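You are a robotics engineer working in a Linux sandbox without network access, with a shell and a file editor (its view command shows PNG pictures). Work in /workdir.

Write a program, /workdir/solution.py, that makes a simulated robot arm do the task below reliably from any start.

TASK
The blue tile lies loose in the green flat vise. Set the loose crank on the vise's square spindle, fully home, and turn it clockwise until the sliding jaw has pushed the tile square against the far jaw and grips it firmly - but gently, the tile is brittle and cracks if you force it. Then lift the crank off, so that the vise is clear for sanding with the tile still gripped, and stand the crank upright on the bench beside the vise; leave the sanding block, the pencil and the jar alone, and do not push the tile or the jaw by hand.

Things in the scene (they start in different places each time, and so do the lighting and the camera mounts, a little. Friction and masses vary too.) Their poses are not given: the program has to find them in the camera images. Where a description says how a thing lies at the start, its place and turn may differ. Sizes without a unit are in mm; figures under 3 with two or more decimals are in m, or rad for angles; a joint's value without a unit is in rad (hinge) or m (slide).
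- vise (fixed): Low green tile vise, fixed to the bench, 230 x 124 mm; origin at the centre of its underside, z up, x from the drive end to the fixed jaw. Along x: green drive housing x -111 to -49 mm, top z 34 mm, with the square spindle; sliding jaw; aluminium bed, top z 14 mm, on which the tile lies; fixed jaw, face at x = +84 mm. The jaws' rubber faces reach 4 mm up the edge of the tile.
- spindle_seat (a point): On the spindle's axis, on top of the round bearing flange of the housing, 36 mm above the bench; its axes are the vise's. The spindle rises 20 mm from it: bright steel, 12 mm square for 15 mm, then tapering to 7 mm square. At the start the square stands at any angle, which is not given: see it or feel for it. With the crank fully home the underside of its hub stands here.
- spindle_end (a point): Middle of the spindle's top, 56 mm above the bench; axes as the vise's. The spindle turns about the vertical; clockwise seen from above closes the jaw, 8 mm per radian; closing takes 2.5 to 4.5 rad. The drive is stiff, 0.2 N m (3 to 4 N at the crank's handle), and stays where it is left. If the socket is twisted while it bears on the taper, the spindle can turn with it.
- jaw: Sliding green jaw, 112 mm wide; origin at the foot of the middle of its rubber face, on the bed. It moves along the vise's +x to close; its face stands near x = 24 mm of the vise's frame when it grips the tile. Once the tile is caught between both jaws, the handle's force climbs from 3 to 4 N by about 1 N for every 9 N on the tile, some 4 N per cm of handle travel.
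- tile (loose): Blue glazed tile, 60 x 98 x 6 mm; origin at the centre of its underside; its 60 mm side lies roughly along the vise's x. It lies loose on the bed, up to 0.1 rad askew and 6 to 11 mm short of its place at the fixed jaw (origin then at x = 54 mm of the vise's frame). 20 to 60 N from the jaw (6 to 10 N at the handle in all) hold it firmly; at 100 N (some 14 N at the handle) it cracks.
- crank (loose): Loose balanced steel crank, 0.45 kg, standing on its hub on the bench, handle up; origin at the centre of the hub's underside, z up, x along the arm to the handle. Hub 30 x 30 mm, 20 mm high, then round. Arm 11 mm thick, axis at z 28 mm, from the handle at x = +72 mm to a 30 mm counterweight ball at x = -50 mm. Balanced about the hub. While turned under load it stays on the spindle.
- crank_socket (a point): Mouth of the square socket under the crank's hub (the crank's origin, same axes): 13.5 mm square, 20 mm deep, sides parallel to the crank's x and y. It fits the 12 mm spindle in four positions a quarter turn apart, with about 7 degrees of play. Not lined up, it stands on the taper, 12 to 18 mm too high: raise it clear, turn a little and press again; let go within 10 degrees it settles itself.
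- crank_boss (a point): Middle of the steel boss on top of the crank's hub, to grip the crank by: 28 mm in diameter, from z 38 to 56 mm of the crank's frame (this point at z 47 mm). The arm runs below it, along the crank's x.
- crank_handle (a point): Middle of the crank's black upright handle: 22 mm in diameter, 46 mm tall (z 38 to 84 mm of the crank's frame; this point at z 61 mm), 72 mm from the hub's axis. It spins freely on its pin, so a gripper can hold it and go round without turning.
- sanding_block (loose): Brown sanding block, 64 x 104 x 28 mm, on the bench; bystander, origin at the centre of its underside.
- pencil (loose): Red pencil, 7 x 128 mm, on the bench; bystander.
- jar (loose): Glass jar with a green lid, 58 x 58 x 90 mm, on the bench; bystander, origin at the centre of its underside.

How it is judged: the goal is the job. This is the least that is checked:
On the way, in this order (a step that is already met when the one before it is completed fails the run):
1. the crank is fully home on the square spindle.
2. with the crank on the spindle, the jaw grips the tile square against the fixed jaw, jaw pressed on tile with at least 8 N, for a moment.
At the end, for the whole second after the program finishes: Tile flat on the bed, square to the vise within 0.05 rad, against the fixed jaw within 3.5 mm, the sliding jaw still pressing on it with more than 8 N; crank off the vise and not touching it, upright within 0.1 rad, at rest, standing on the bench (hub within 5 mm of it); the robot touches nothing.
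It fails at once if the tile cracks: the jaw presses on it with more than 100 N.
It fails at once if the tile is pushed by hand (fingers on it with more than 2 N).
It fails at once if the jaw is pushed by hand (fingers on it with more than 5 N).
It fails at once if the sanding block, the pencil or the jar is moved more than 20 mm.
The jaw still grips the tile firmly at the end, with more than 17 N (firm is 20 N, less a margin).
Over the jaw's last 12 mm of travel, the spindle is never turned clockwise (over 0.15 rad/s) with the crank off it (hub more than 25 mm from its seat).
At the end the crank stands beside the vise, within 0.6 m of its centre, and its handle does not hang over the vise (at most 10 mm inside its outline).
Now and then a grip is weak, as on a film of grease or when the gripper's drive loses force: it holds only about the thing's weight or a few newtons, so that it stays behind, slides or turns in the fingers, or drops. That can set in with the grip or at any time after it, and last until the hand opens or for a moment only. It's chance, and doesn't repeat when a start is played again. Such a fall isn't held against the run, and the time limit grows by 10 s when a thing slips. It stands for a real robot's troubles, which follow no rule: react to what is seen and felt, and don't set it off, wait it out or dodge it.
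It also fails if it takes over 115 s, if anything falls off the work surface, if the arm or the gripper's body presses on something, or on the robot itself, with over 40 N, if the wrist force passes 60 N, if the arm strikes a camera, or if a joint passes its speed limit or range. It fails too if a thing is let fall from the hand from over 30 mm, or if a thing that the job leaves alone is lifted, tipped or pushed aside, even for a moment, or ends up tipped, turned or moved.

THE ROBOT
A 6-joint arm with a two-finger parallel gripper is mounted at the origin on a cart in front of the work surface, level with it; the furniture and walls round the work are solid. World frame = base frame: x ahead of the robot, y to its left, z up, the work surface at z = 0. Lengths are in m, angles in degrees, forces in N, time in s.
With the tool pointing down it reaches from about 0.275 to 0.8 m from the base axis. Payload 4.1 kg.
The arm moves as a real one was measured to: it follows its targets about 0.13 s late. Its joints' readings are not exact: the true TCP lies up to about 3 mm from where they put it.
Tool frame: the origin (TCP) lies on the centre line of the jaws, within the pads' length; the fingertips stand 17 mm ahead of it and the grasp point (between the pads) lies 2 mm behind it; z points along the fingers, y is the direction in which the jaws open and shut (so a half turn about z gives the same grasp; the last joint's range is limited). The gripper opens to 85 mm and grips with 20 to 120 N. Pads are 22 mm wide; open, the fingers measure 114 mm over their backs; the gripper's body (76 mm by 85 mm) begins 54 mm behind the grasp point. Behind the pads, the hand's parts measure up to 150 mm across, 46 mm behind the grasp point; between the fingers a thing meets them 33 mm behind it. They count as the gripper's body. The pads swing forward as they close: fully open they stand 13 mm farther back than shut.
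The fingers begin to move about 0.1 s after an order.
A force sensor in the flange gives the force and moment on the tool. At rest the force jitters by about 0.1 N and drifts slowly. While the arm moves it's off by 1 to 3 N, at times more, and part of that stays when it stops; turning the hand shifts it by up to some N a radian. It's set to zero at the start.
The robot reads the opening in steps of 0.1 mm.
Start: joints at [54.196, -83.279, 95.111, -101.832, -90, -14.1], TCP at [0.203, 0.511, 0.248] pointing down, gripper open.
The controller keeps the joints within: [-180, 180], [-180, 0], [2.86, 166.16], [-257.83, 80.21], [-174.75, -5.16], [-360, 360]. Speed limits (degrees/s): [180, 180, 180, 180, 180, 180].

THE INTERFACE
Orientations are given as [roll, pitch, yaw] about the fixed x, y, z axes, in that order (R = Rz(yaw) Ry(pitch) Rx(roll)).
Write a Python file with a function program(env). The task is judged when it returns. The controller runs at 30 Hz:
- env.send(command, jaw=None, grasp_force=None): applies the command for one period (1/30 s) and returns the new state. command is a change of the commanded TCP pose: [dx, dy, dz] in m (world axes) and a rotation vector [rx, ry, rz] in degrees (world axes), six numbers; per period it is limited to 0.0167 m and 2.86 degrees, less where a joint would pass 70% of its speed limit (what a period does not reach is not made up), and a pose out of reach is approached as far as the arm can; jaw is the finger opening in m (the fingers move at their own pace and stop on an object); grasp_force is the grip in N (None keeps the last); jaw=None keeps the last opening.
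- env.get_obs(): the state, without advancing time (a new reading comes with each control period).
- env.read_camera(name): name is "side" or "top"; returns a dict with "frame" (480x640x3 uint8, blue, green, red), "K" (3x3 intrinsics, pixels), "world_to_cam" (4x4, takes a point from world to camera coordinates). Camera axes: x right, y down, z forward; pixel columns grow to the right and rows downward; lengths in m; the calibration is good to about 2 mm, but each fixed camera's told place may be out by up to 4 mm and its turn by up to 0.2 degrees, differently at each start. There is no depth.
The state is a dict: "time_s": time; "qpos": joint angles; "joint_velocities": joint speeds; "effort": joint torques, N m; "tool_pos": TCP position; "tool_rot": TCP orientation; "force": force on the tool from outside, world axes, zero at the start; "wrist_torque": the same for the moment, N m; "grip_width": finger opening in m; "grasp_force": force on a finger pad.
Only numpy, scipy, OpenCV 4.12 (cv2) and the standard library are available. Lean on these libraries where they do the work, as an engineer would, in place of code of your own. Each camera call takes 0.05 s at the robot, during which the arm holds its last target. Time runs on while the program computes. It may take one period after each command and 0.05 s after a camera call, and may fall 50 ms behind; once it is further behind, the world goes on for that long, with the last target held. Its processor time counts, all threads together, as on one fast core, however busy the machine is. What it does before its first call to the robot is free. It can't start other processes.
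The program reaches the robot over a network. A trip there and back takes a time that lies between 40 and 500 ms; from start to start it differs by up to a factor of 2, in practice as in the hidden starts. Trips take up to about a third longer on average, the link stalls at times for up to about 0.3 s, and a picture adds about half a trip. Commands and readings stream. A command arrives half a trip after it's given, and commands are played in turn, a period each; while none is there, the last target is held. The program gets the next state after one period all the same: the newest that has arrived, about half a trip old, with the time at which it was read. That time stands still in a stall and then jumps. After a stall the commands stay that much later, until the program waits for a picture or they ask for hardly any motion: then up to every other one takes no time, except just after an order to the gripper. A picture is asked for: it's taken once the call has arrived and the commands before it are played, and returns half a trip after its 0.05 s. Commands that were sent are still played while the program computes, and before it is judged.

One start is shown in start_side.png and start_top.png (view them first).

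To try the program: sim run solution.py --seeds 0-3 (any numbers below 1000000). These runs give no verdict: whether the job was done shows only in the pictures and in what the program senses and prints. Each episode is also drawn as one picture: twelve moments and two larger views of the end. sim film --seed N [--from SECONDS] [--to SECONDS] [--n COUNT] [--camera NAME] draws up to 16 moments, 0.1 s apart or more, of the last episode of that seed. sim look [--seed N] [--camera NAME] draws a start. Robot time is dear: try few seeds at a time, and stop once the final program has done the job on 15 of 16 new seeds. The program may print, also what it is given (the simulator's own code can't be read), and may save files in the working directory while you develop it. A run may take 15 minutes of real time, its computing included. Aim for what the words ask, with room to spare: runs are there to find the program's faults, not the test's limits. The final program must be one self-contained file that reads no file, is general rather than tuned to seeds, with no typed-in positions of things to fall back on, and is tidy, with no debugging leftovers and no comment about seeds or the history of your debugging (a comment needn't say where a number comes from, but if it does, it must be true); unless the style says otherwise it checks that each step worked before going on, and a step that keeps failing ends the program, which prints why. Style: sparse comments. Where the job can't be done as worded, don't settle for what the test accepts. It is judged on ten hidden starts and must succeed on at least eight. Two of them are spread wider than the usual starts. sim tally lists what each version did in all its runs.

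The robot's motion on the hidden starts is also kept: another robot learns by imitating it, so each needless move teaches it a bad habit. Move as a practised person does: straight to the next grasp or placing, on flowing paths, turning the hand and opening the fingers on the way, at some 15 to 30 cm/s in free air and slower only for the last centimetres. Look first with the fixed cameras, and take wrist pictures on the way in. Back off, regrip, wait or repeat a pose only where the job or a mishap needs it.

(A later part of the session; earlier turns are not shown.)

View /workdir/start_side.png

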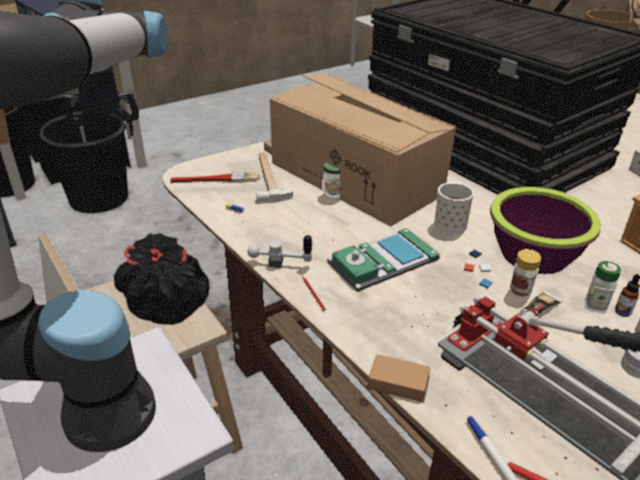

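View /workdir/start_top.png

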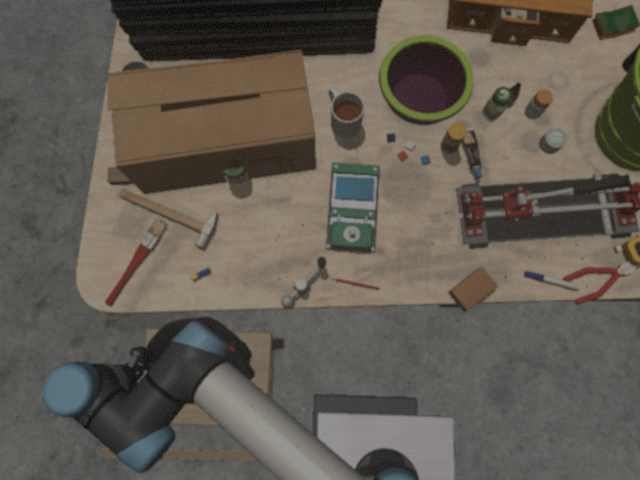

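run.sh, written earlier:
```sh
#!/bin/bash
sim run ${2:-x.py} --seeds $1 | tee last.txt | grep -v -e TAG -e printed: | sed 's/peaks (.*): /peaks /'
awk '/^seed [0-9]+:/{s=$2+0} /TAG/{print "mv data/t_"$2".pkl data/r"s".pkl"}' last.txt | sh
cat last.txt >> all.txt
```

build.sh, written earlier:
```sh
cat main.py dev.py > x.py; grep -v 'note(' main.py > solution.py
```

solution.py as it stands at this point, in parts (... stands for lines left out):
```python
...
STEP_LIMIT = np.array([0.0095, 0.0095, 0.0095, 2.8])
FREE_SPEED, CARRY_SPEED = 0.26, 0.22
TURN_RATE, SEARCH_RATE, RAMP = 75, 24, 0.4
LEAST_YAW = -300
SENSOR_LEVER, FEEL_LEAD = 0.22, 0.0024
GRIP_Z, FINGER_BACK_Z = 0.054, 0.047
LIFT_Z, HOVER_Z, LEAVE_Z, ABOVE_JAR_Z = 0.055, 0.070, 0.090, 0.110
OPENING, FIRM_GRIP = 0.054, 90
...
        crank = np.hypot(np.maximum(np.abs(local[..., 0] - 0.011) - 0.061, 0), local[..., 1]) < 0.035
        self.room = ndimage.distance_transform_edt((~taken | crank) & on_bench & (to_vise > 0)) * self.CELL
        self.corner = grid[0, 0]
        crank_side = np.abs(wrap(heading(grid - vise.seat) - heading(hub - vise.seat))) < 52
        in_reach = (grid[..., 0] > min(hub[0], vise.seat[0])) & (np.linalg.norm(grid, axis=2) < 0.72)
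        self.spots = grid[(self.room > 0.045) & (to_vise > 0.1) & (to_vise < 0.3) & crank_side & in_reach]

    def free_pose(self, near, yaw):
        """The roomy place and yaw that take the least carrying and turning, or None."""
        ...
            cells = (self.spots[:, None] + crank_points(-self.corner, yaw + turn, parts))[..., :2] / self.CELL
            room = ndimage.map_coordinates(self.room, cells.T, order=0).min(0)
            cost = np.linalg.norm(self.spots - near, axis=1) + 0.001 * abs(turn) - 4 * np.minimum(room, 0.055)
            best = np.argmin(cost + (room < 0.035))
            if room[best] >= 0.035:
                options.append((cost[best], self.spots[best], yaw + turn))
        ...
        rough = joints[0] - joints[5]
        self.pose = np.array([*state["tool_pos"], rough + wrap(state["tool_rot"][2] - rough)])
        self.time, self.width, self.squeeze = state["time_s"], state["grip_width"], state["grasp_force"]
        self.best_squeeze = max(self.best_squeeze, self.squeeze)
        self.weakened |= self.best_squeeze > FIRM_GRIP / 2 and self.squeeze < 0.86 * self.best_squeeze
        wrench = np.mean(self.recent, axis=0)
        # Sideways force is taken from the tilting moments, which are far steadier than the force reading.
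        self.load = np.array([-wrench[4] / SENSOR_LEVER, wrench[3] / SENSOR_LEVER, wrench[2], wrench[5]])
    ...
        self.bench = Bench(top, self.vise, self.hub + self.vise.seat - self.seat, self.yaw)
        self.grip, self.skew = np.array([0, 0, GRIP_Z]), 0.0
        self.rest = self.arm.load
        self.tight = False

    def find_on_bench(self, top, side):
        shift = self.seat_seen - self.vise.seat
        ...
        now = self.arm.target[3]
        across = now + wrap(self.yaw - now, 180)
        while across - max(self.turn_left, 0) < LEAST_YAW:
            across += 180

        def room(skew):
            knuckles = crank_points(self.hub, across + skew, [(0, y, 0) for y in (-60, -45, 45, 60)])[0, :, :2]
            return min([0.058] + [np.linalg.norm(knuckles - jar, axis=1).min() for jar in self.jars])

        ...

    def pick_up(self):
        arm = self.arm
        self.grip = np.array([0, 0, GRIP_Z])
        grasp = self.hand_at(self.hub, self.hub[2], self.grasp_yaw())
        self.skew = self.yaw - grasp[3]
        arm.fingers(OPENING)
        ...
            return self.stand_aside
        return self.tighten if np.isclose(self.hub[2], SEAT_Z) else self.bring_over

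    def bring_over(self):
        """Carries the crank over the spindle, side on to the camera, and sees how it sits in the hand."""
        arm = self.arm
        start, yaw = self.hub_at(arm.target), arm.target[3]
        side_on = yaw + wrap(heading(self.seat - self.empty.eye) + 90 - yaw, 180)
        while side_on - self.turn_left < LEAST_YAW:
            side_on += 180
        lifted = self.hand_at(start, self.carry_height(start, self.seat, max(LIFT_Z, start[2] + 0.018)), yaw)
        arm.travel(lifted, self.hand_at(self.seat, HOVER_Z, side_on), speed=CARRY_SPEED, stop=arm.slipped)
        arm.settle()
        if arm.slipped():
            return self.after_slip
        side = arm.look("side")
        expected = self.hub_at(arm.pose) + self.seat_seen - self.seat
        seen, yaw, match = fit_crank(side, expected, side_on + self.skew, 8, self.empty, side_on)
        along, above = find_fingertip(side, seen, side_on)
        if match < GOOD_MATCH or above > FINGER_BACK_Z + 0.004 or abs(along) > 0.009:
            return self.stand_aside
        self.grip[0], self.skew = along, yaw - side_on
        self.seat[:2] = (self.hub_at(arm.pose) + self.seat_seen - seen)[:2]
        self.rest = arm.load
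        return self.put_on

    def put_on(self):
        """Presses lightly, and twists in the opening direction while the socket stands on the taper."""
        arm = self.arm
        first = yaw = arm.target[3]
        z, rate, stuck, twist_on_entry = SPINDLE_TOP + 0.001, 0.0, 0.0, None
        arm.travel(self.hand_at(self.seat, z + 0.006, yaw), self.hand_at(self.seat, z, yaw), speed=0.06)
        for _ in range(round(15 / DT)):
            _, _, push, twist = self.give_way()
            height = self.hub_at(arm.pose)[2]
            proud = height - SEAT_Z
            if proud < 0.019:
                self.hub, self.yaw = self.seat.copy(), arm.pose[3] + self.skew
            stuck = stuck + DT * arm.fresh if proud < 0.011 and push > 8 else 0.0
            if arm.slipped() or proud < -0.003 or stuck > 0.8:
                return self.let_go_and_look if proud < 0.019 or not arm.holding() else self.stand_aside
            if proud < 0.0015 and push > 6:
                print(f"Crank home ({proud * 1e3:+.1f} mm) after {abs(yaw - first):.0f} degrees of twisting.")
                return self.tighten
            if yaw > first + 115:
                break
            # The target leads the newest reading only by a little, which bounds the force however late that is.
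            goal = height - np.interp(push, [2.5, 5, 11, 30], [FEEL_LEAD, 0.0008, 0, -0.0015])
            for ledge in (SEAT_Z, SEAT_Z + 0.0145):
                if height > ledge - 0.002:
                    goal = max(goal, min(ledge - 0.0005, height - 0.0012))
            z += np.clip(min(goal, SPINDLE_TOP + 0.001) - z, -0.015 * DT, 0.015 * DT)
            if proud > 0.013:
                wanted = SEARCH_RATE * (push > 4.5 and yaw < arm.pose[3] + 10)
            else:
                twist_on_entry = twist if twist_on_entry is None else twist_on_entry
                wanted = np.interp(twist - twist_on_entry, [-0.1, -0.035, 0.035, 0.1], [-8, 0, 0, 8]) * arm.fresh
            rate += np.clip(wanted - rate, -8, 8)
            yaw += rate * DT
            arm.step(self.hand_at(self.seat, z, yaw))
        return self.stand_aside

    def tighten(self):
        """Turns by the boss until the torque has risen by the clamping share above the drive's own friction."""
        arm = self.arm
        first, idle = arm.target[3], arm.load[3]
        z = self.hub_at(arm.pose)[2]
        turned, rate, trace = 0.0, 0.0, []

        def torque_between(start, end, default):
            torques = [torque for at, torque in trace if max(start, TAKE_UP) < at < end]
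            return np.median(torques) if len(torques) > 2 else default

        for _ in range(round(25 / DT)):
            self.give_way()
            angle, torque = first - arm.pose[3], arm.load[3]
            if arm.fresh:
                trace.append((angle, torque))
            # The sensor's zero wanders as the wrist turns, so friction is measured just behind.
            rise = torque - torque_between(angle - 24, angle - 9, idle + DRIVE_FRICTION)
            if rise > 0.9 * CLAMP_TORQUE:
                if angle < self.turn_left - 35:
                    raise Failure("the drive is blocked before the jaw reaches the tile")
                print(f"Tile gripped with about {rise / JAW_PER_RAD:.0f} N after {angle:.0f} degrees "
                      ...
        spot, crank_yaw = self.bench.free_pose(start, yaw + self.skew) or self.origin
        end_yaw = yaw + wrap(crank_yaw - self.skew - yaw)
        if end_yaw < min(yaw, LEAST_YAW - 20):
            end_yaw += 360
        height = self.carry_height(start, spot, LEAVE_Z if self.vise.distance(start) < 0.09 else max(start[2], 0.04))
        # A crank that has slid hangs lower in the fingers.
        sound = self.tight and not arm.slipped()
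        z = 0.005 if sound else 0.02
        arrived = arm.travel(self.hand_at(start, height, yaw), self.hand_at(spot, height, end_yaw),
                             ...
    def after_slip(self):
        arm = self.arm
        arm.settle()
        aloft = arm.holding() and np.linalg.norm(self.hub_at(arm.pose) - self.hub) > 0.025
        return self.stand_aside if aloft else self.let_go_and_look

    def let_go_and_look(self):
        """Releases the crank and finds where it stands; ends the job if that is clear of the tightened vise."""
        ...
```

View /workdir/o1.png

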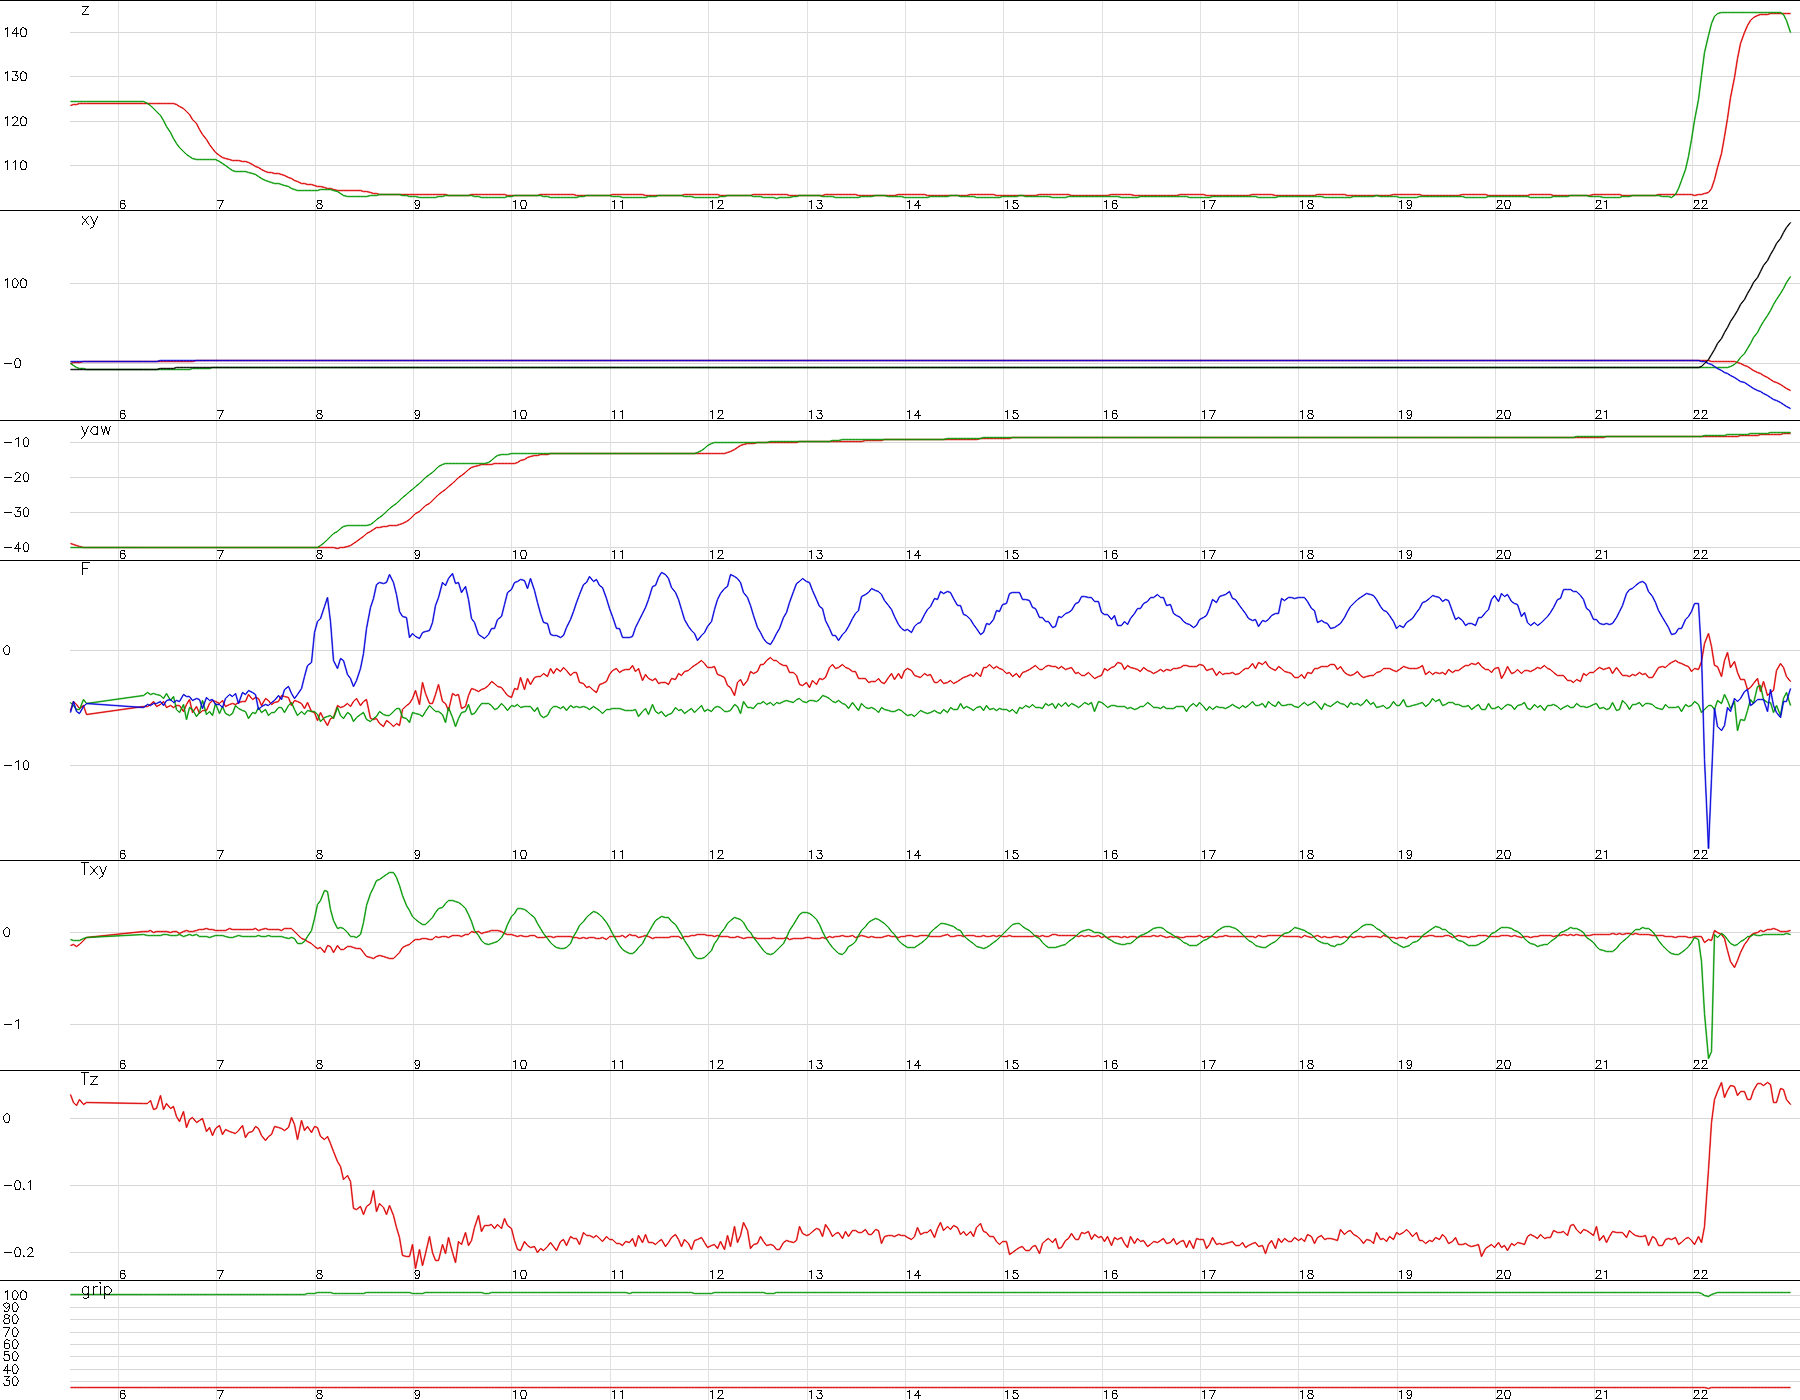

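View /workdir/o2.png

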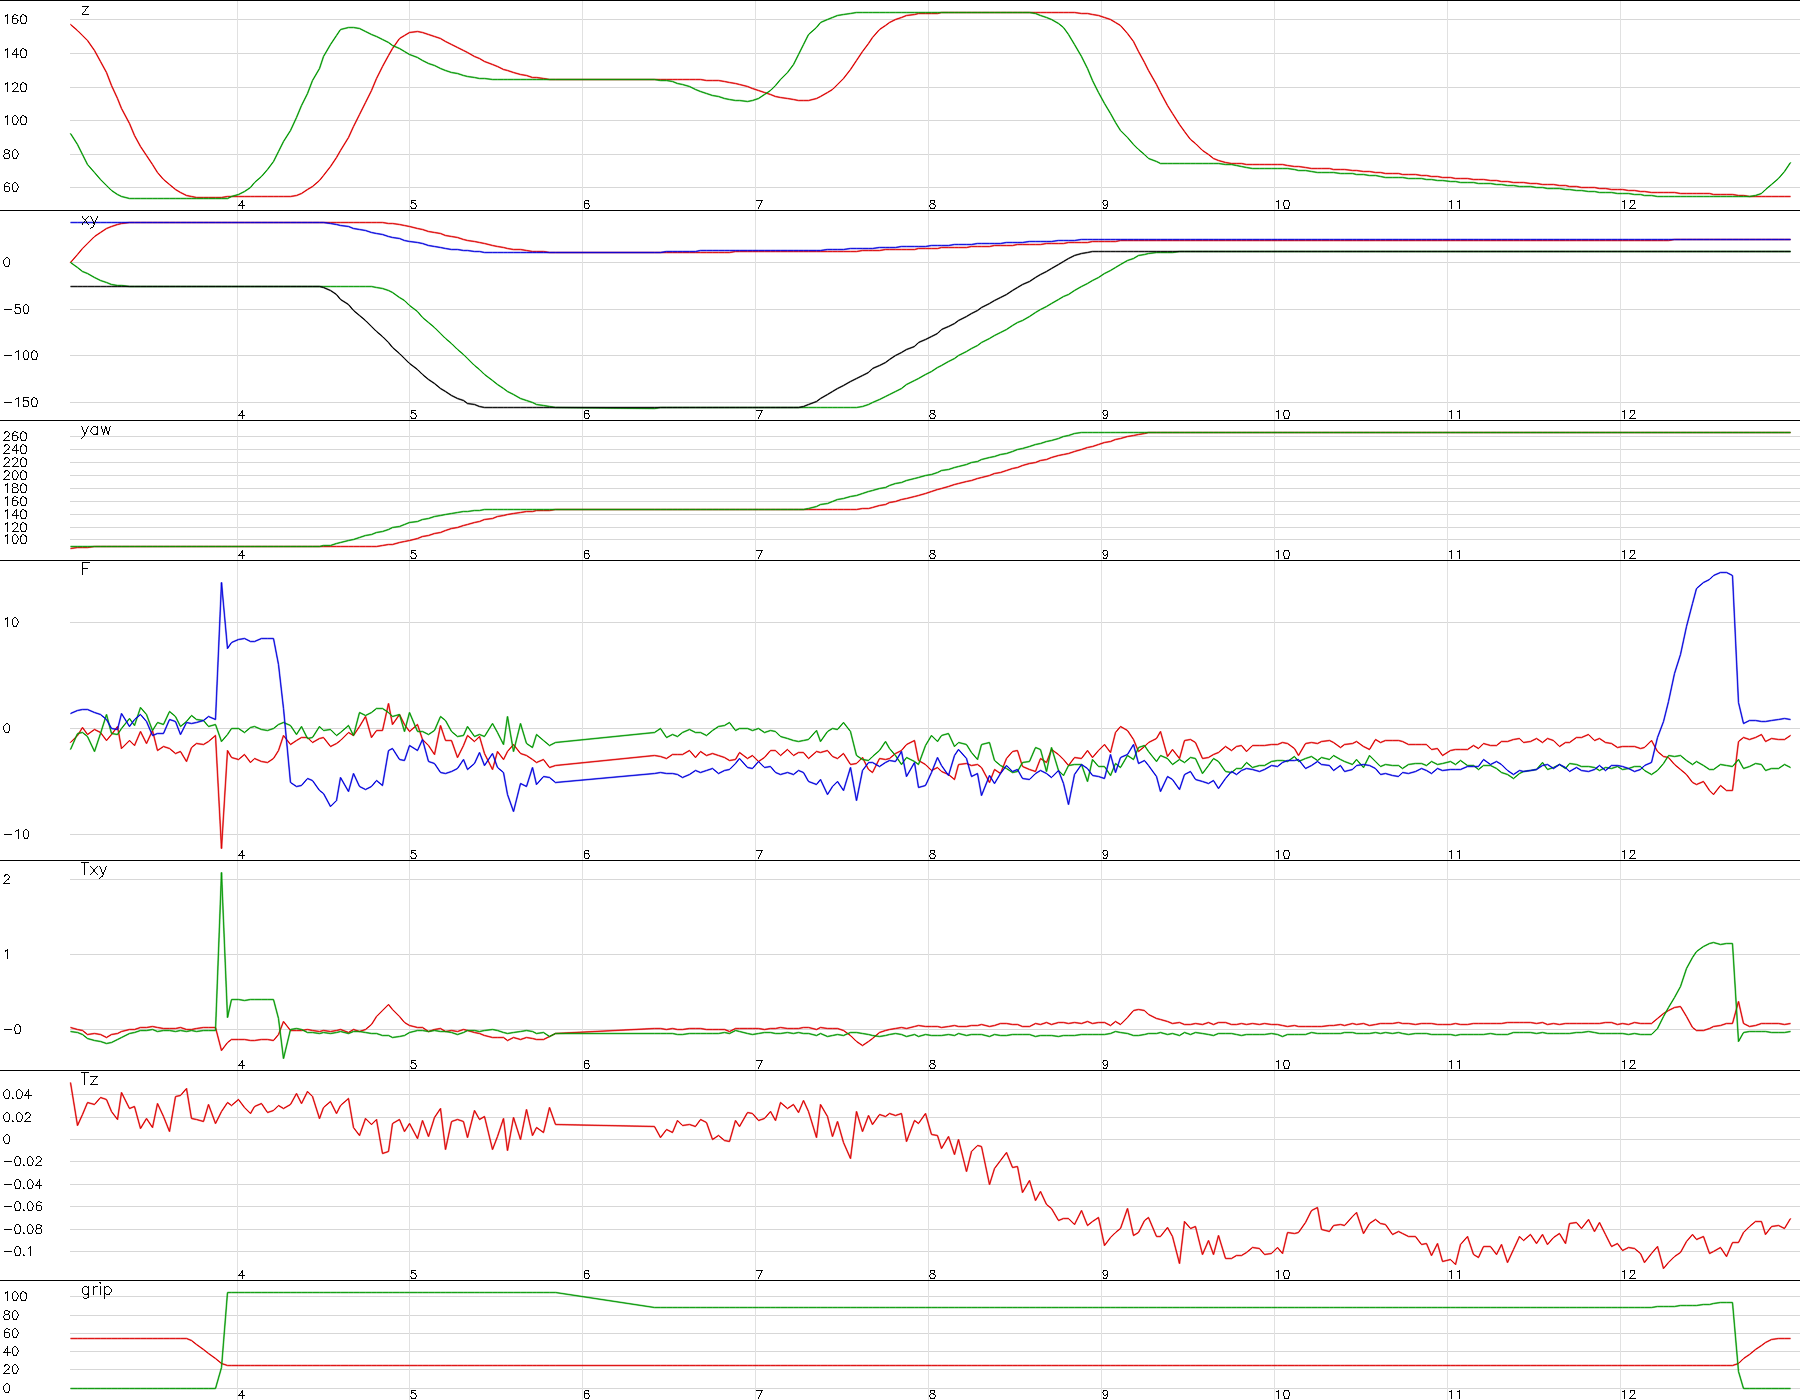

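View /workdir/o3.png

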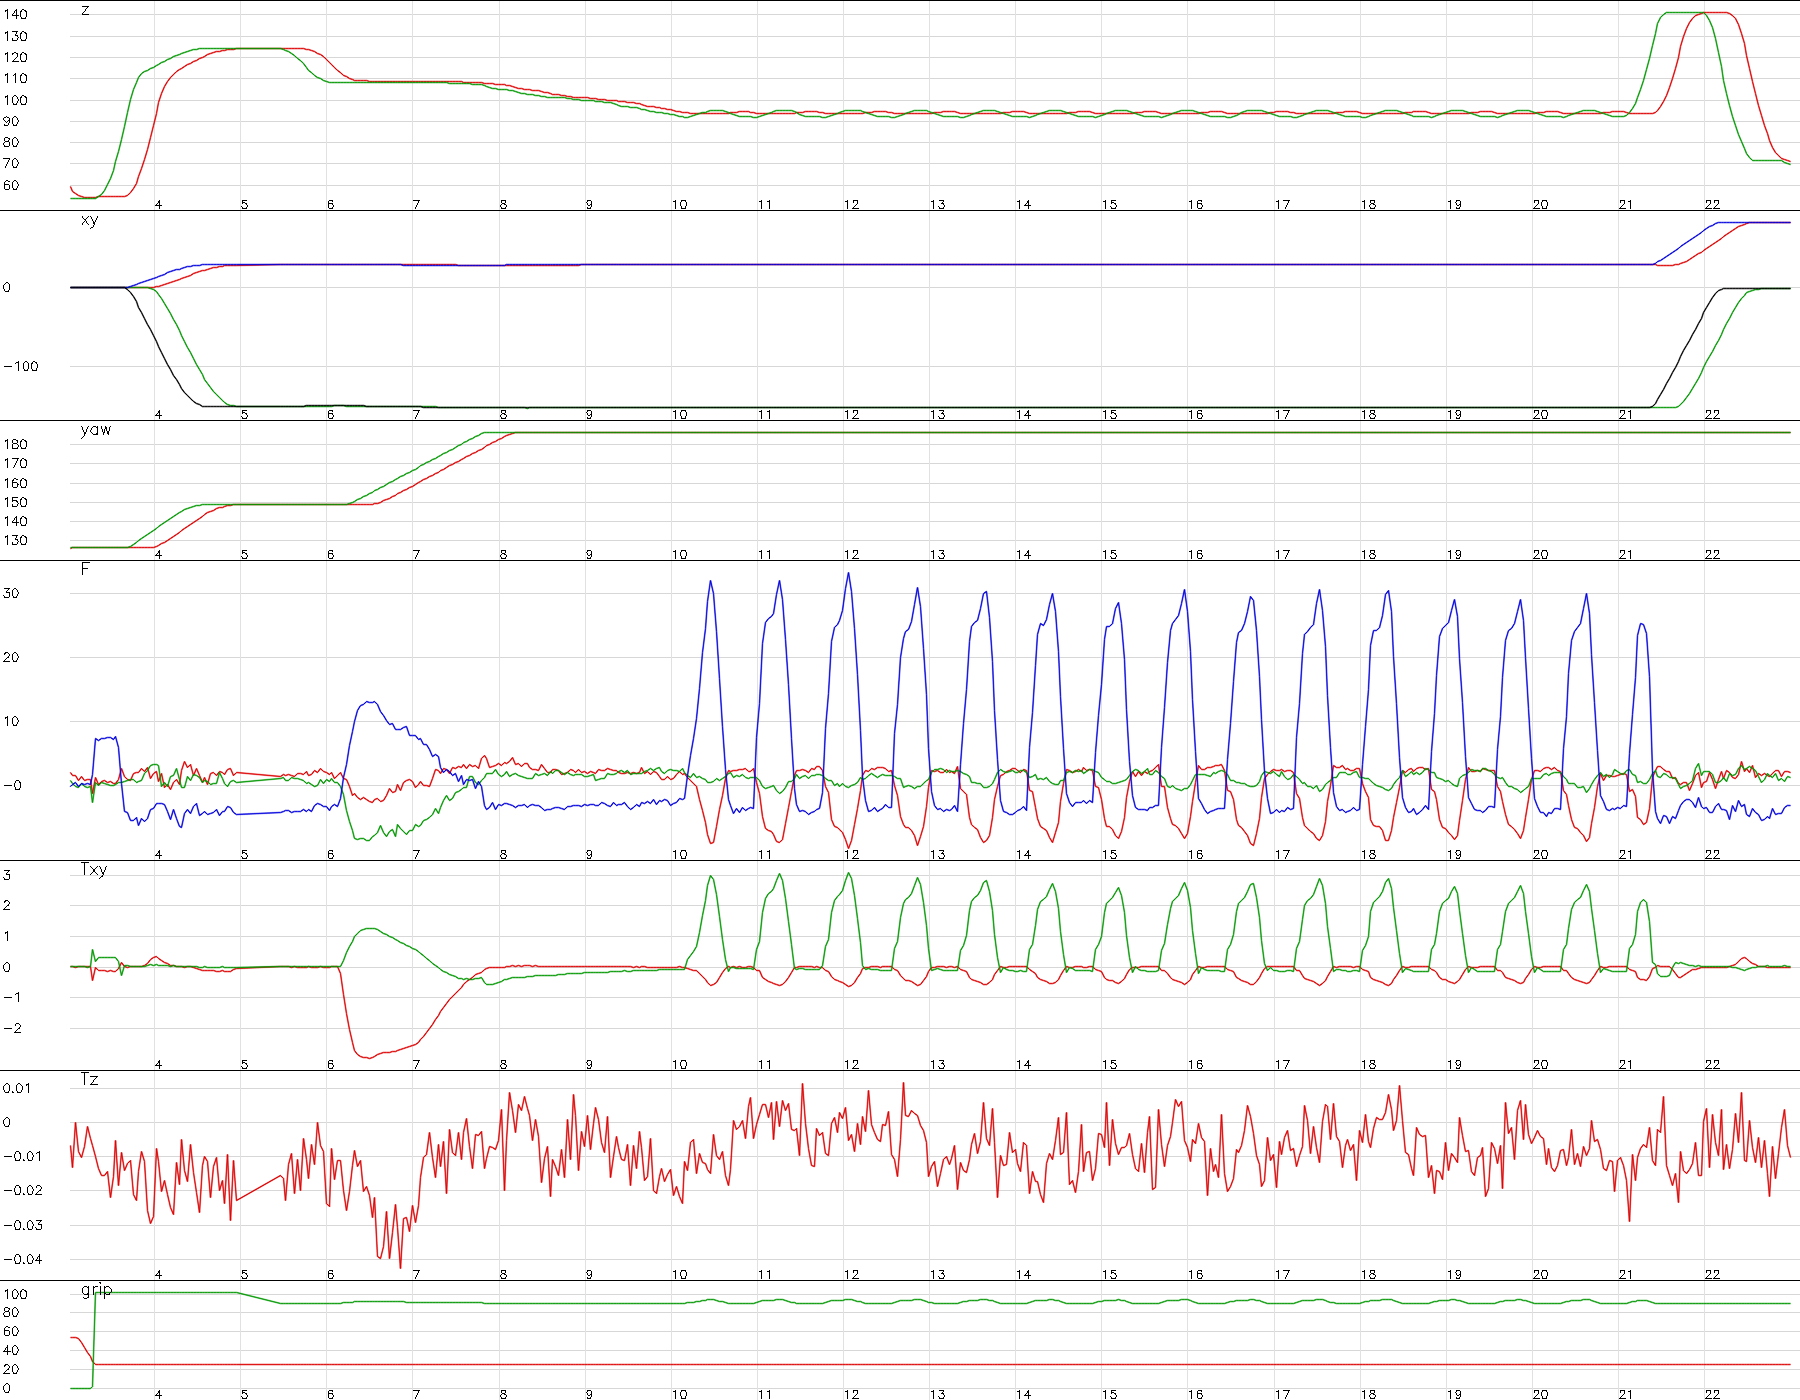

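```bash
cd /workdir; python3 - <<'E'
s=open('main.py').read()
def rep(a,b):
    global s
    assert s.count(a)==1,a
    s=s.replace(a,b)
a=s.index('    def bring_over');b=s.index('    def tighten')
s=s[:a]+'''    def bring_over(self):
        """Carries the crank over the spindle, side on to the camera, and sees how it sits in the hand."""
        arm = self.arm
        start, yaw = self.hub_at(arm.target), arm.target[3]
        side_on = yaw + wrap(heading(self.seat - self.empty.eye) + 90 - yaw, 180)
        while side_on - self.turn_left < LEAST_YAW:
            side_on += 180
        while side_on + SEARCH_SPAN > MOST_YAW:
            side_on -= 180
        height = self.carry_height(start, self.seat, np.clip(start[2] + 0.03, LIFT_Z, HOVER_Z))
        arm.travel(self.hand_at(start, height, yaw), self.hand_at(self.seat, HOVER_Z, side_on),
                   speed=CARRY_SPEED, stop=arm.slipped)
        arm.settle()
        if arm.slipped():
            return self.after_slip
        side = arm.look("side")
        for _ in range(2 if self.slid else 1):
            expected = self.hub_at(arm.pose) + self.seat_seen - self.seat
            seen, yaw, match = fit_crank(side, expected, side_on + self.skew, 8, self.empty, side_on)
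            along, above = find_fingertip(side, seen, side_on)
            self.grip[2] += self.slid * np.clip(above - FINGER_BACK_Z, -0.002, 0.008)
            note('hover',arm.time,(seen-self.seat_seen)*1e3,yaw-side_on-self.skew,match,'tip',along*1e3,above*1e3,'yaw',side_on,'skew',self.skew,arm.squeeze)
        if match < GOOD_MATCH or above > FINGER_BACK_Z + 0.0045 or abs(along) > 0.009:
            return self.stand_aside
        self.grip[0], self.skew = along, yaw - side_on
        self.seat[:2] = (self.hub_at(arm.pose) + self.seat_seen - seen)[:2]
        self.rest = arm.load
        return self.put_on

    def put_on(self):
        """Presses lightly and twists while the socket stands on the taper; twists back if it binds."""
        arm = self.arm
        first = furthest = yaw = arm.target[3]
        z, rate, way, stuck, zero = SPINDLE_TOP + 0.001, 0.0, 1, 0.0, 0.0
        s0=self.seat.copy() # note(
        if not arm.travel(self.hand_at(self.seat, z + 0.006, yaw), self.hand_at(self.seat, z, yaw),
                          speed=0.06, stop=arm.slipped):
            return self.after_slip
        for _ in range(round(14 / DT)):
            _, _, push, twist = self.give_way()
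            height = self.hub_at(arm.pose)[2]
            proud = height - SEAT_Z
            wander = 0.01 if push < 2.5 and proud > 0.013 else 0.003 * abs(rate) * DT
            zero += np.clip(twist - zero, -wander, wander)
            twist -= zero
            if proud < 0.019:
                self.hub, self.yaw = self.seat.copy(), arm.pose[3] + self.skew
            elif arm.slipped():
                return self.after_slip
            stuck += DT * (arm.fresh and proud < 0.013 and push > 6)
            if arm.slipped() or proud < -0.004 or stuck > 2:
                return self.let_go_and_look
            if (proud < 0.0015 and push > 6) or (proud < 0.005 and push > 15 and abs(twist) < 0.08):
                note('home',arm.time,height*1e3,'way',way,'seat err',(self.seat-s0)*1e3@rot_z(heading(self.seat - self.empty.eye)))
                print(f"Crank home ({proud * 1e3:+.1f} mm) after {furthest - first:.0f} degrees of twisting.")
                self.grip[2] += proud
                self.turn_left -= max(furthest - yaw - 15, 0)
                return self.tighten
            if yaw > first + SEARCH_SPAN or yaw < first - 45:
                break
            # The target leads the newest reading only by a little, which bounds the force however late that is.
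            goal = height - np.interp(push, [2.5, 5, 12.5, 30], [FEEL_LEAD, 0.0007, 0, -0.0012])
            for ledge in (SEAT_Z, SEAT_Z + 0.0145):
                if height > ledge - 0.002:
                    goal = max(goal, min(ledge - 0.0005, height - 0.0012))
            z += np.clip(min(goal, SPINDLE_TOP + 0.001) - z, -0.015 * DT, 0.015 * DT)
            if twist < -0.1 and proud < 0.015:
                way = -1
            if proud > 0.013:
                wanted = way * SEARCH_RATE * (push > 4.5 and way * (yaw - arm.pose[3]) < 10)
            else:
                wanted = np.interp(twist, [-0.15, -0.035, 0.035, 0.15], [-14, 0, 0, 14]) * arm.fresh
            rate += np.clip(wanted - rate, -8, 8)
            yaw += rate * DT
            furthest = max(furthest, yaw)
            arm.step(self.hand_at(self.seat, z, yaw))
        return self.stand_aside

'''+s[b:]
rep('''        aloft = arm.holding() and np.linalg.norm(self.hub_at(arm.pose) - self.hub) > 0.025
        return self.stand_aside if aloft else self.let_go_and_look
''','''        print(f"The grip slipped at about {arm.time:.1f} s.")
        if not arm.holding() or np.linalg.norm(self.hub_at(arm.pose) - self.hub) < 0.018:
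            return self.let_go_and_look
        if self.tight or arm.squeeze < 0.7 * FIRM_GRIP:
            return self.stand_aside
        arm.trust_grip()
        self.slid = True
        return self.bring_over
''')
rep('''force}
        self.best_squeeze''','''force}
        self.trust_grip()

    def trust_grip(self):
        self.best_squeeze''')
rep('0.86 * self.best','0.9 * self.best')
rep('self.tight = False\n','self.tight = self.slid = False\n')
rep('        self.grip = np.array([0, 0, GRIP_Z])\n','        self.grip, self.slid = np.array([0, 0, GRIP_Z]), False\n')
rep('0.054, 0.047','0.054, 0.0465')
rep('LEAST_YAW = -300','LEAST_YAW, MOST_YAW, SEARCH_SPAN = -300, 330, 115')
rep('''            across += 180
''','''            across += 180
        if across > MOST_YAW - 40:
            across -= 180
''')
rep('''            end_yaw += 360
''','''            end_yaw += 360
        elif end_yaw > MOST_YAW:
            end_yaw -= 360
''')
rep('''        crank_side = np.abs(wrap(heading(grid - vise.seat) - heading(hub - vise.seat))) < 52
''','')
rep('''(to_vise < 0.3) & crank_side & in_reach]
''','''(to_vise < 0.22) & in_reach]
        self.other_side = np.abs(wrap(heading(self.spots - vise.seat) - heading(hub - vise.seat))) > 52
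''')
rep('''            best = np.argmin(cost + (room''','''            cost += 0.1 * self.other_side
            best = np.argmin(cost + (room''')
open('main.py','w').write(s)
E
sh build.sh; OMP_NUM_THREADS=1 python3 t7.py | awk '{printf "%d:%d/%d ",$1,$2,$(NF-1)}'; echo
cat > inj2.py <<'E'

_pu=Job.pick_up
def pick_up(s):
    global GRIP_Z
    if hasattr(s,'inj'): return _pu(s)
    s.inj=1;GRIP_Z+=.004;r=_pu(s);GRIP_Z-=.004;s.grip[2]-=.004
    look=s.arm.look
    def l(c):
        s.arm.look=look;v=look(c);s.arm.weakened=True;return v
    s.arm.look=l
    return r
Job.pick_up=pick_up
E
cat x.py inj2.py > xi.py; ./run.sh 15 xi.py; ./run.sh 23; python3 plot.py data/r23.pkl 5.5 30 o1.png
```

View /workdir/o1.png

View /workdir/per.png

```text
0:1/3 1:1/3 2:1/3 3:1/3 4:1/3 5:1/3 6:1/3 7:1/3 8:1/3 9:1/3 10:1/3 11:1/3 12:1/3 13:1/3 14:1/3 15:1/3 16:1/3 17:1/3 18:1/3 19:1/3 20:1/3 21:1/3 22:1/3 23:1/3 24:1/3 25:1/3 26:1/3 27:1/3 28:1/3 29:1/3 30:1/3 31:1/3 32:1/3 33:1/3 34:1/3 35:1/3 36:1/3 37:1/3 38:1/3 39:1/3 40:1/3 41:1/3 
seed 15: ran (35.0 s, 1.52 s of it while the program computed)
  peaks {'wrist_N': 17.14, 'joint_speed': 0.5}
    bench [557.31 310.81   0.  ] 110.24 0.8 0.81 1.65 0.13
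    hover 6.22 [-4.78 -5.03 33.57] 1.33 0.81 tip -0.75 50.75 yaw 146.92 skew 20.0 88.7
    The grip slipped at about 6.2 s.
    hover 7.42 [-0.57 -0.31 33.56] -0.26 0.82 tip -1.5 51.0 yaw 146.91 skew 21.33 88.7
    hover 7.42 [ 2.49  5.   29.06] -0.11 0.83 tip -1.75 51.25 yaw 146.91 skew 21.33 88.7
    down 13.02 -2.15 [0.54 0.   0.  ] 0.0
    left 14.6 0.0 [0.48 4.79 0.  ] -0.87 0.75
    Gripping the crank afresh at 14.6 s.
    hover 18.52 [ 1.96  4.37 33.56] -0.02 0.82 tip -0.5 47.25 yaw 146.91 skew 0.0 94.06
    home 23.04 36.04 way 1.0 seat err [-0.21 -0.11  0.  ]
    Crank home (+0.0 mm) after 0 degrees of twisting.
    tight 28.38 angle 213.61 predicted 196.95 rise 0.31 running 0.14
    Tile gripped with about 39 N after 214 degrees (197 expected, plus play).
    down 31.75 0.02 [0.53 0.01 0.  ] 0.0
    left 33.39 0.0 [-0.49  0.35  0.  ] -1.46 0.74
    {'pick up': 2, 'bring over': 3, 'put on': 2, 'after slip': 1, 'stand aside': 2, 'let go and look': 2, 'tighten': 1}
    Done: the tile is clamped and the crank stands beside the vise.
seed 15 drawn, picture: /workdir/pics/film_74_15.png
1 run
seed 23: ran (30.19 s, 1.45 s of it while the program computed)
  peaks {'wrist_N': 18.65, 'joint_speed': 0.41}
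    bench [509.54 266.91   0.  ] 172.76 0.83 0.85 1.54 0.14
    hover 6.02 [-1.23 -2.24 33.57] -0.22 0.83 tip 1.5 47.25 yaw -40.08 skew 180.0 100.67
    left 13.12 36.0 [ 0.21 -0.51  0.  ] -23.28 0.81
    Gripping the crank afresh at 13.1 s.
    slip in turn 18.32 169.14 -0.15 0.0
    left 19.82 36.0 [ 0.28 -1.56  0.  ] 8.07 0.81
    Gripping the crank afresh at 19.8 s.
    tight 23.74 angle 22.44 predicted 6.66 rise 0.31 running 0.21
    Tile gripped with about 38 N after 22 degrees (7 expected, plus play).
    down 27.08 0.07 [ 0.51 -0.1   0.  ] 0.0
    left 28.65 0.0 [-0.15 -0.69  0.  ] 0.35 0.84
    {'pick up': 3, 'bring over': 1, 'put on': 1, 'let go and look': 3, 'tighten': 2, 'stand aside': 1}
    Done: the tile is clamped and the crank stands beside the vise.
seed 23 drawn, picture: /workdir/pics/film_75_23.png
1 run
```

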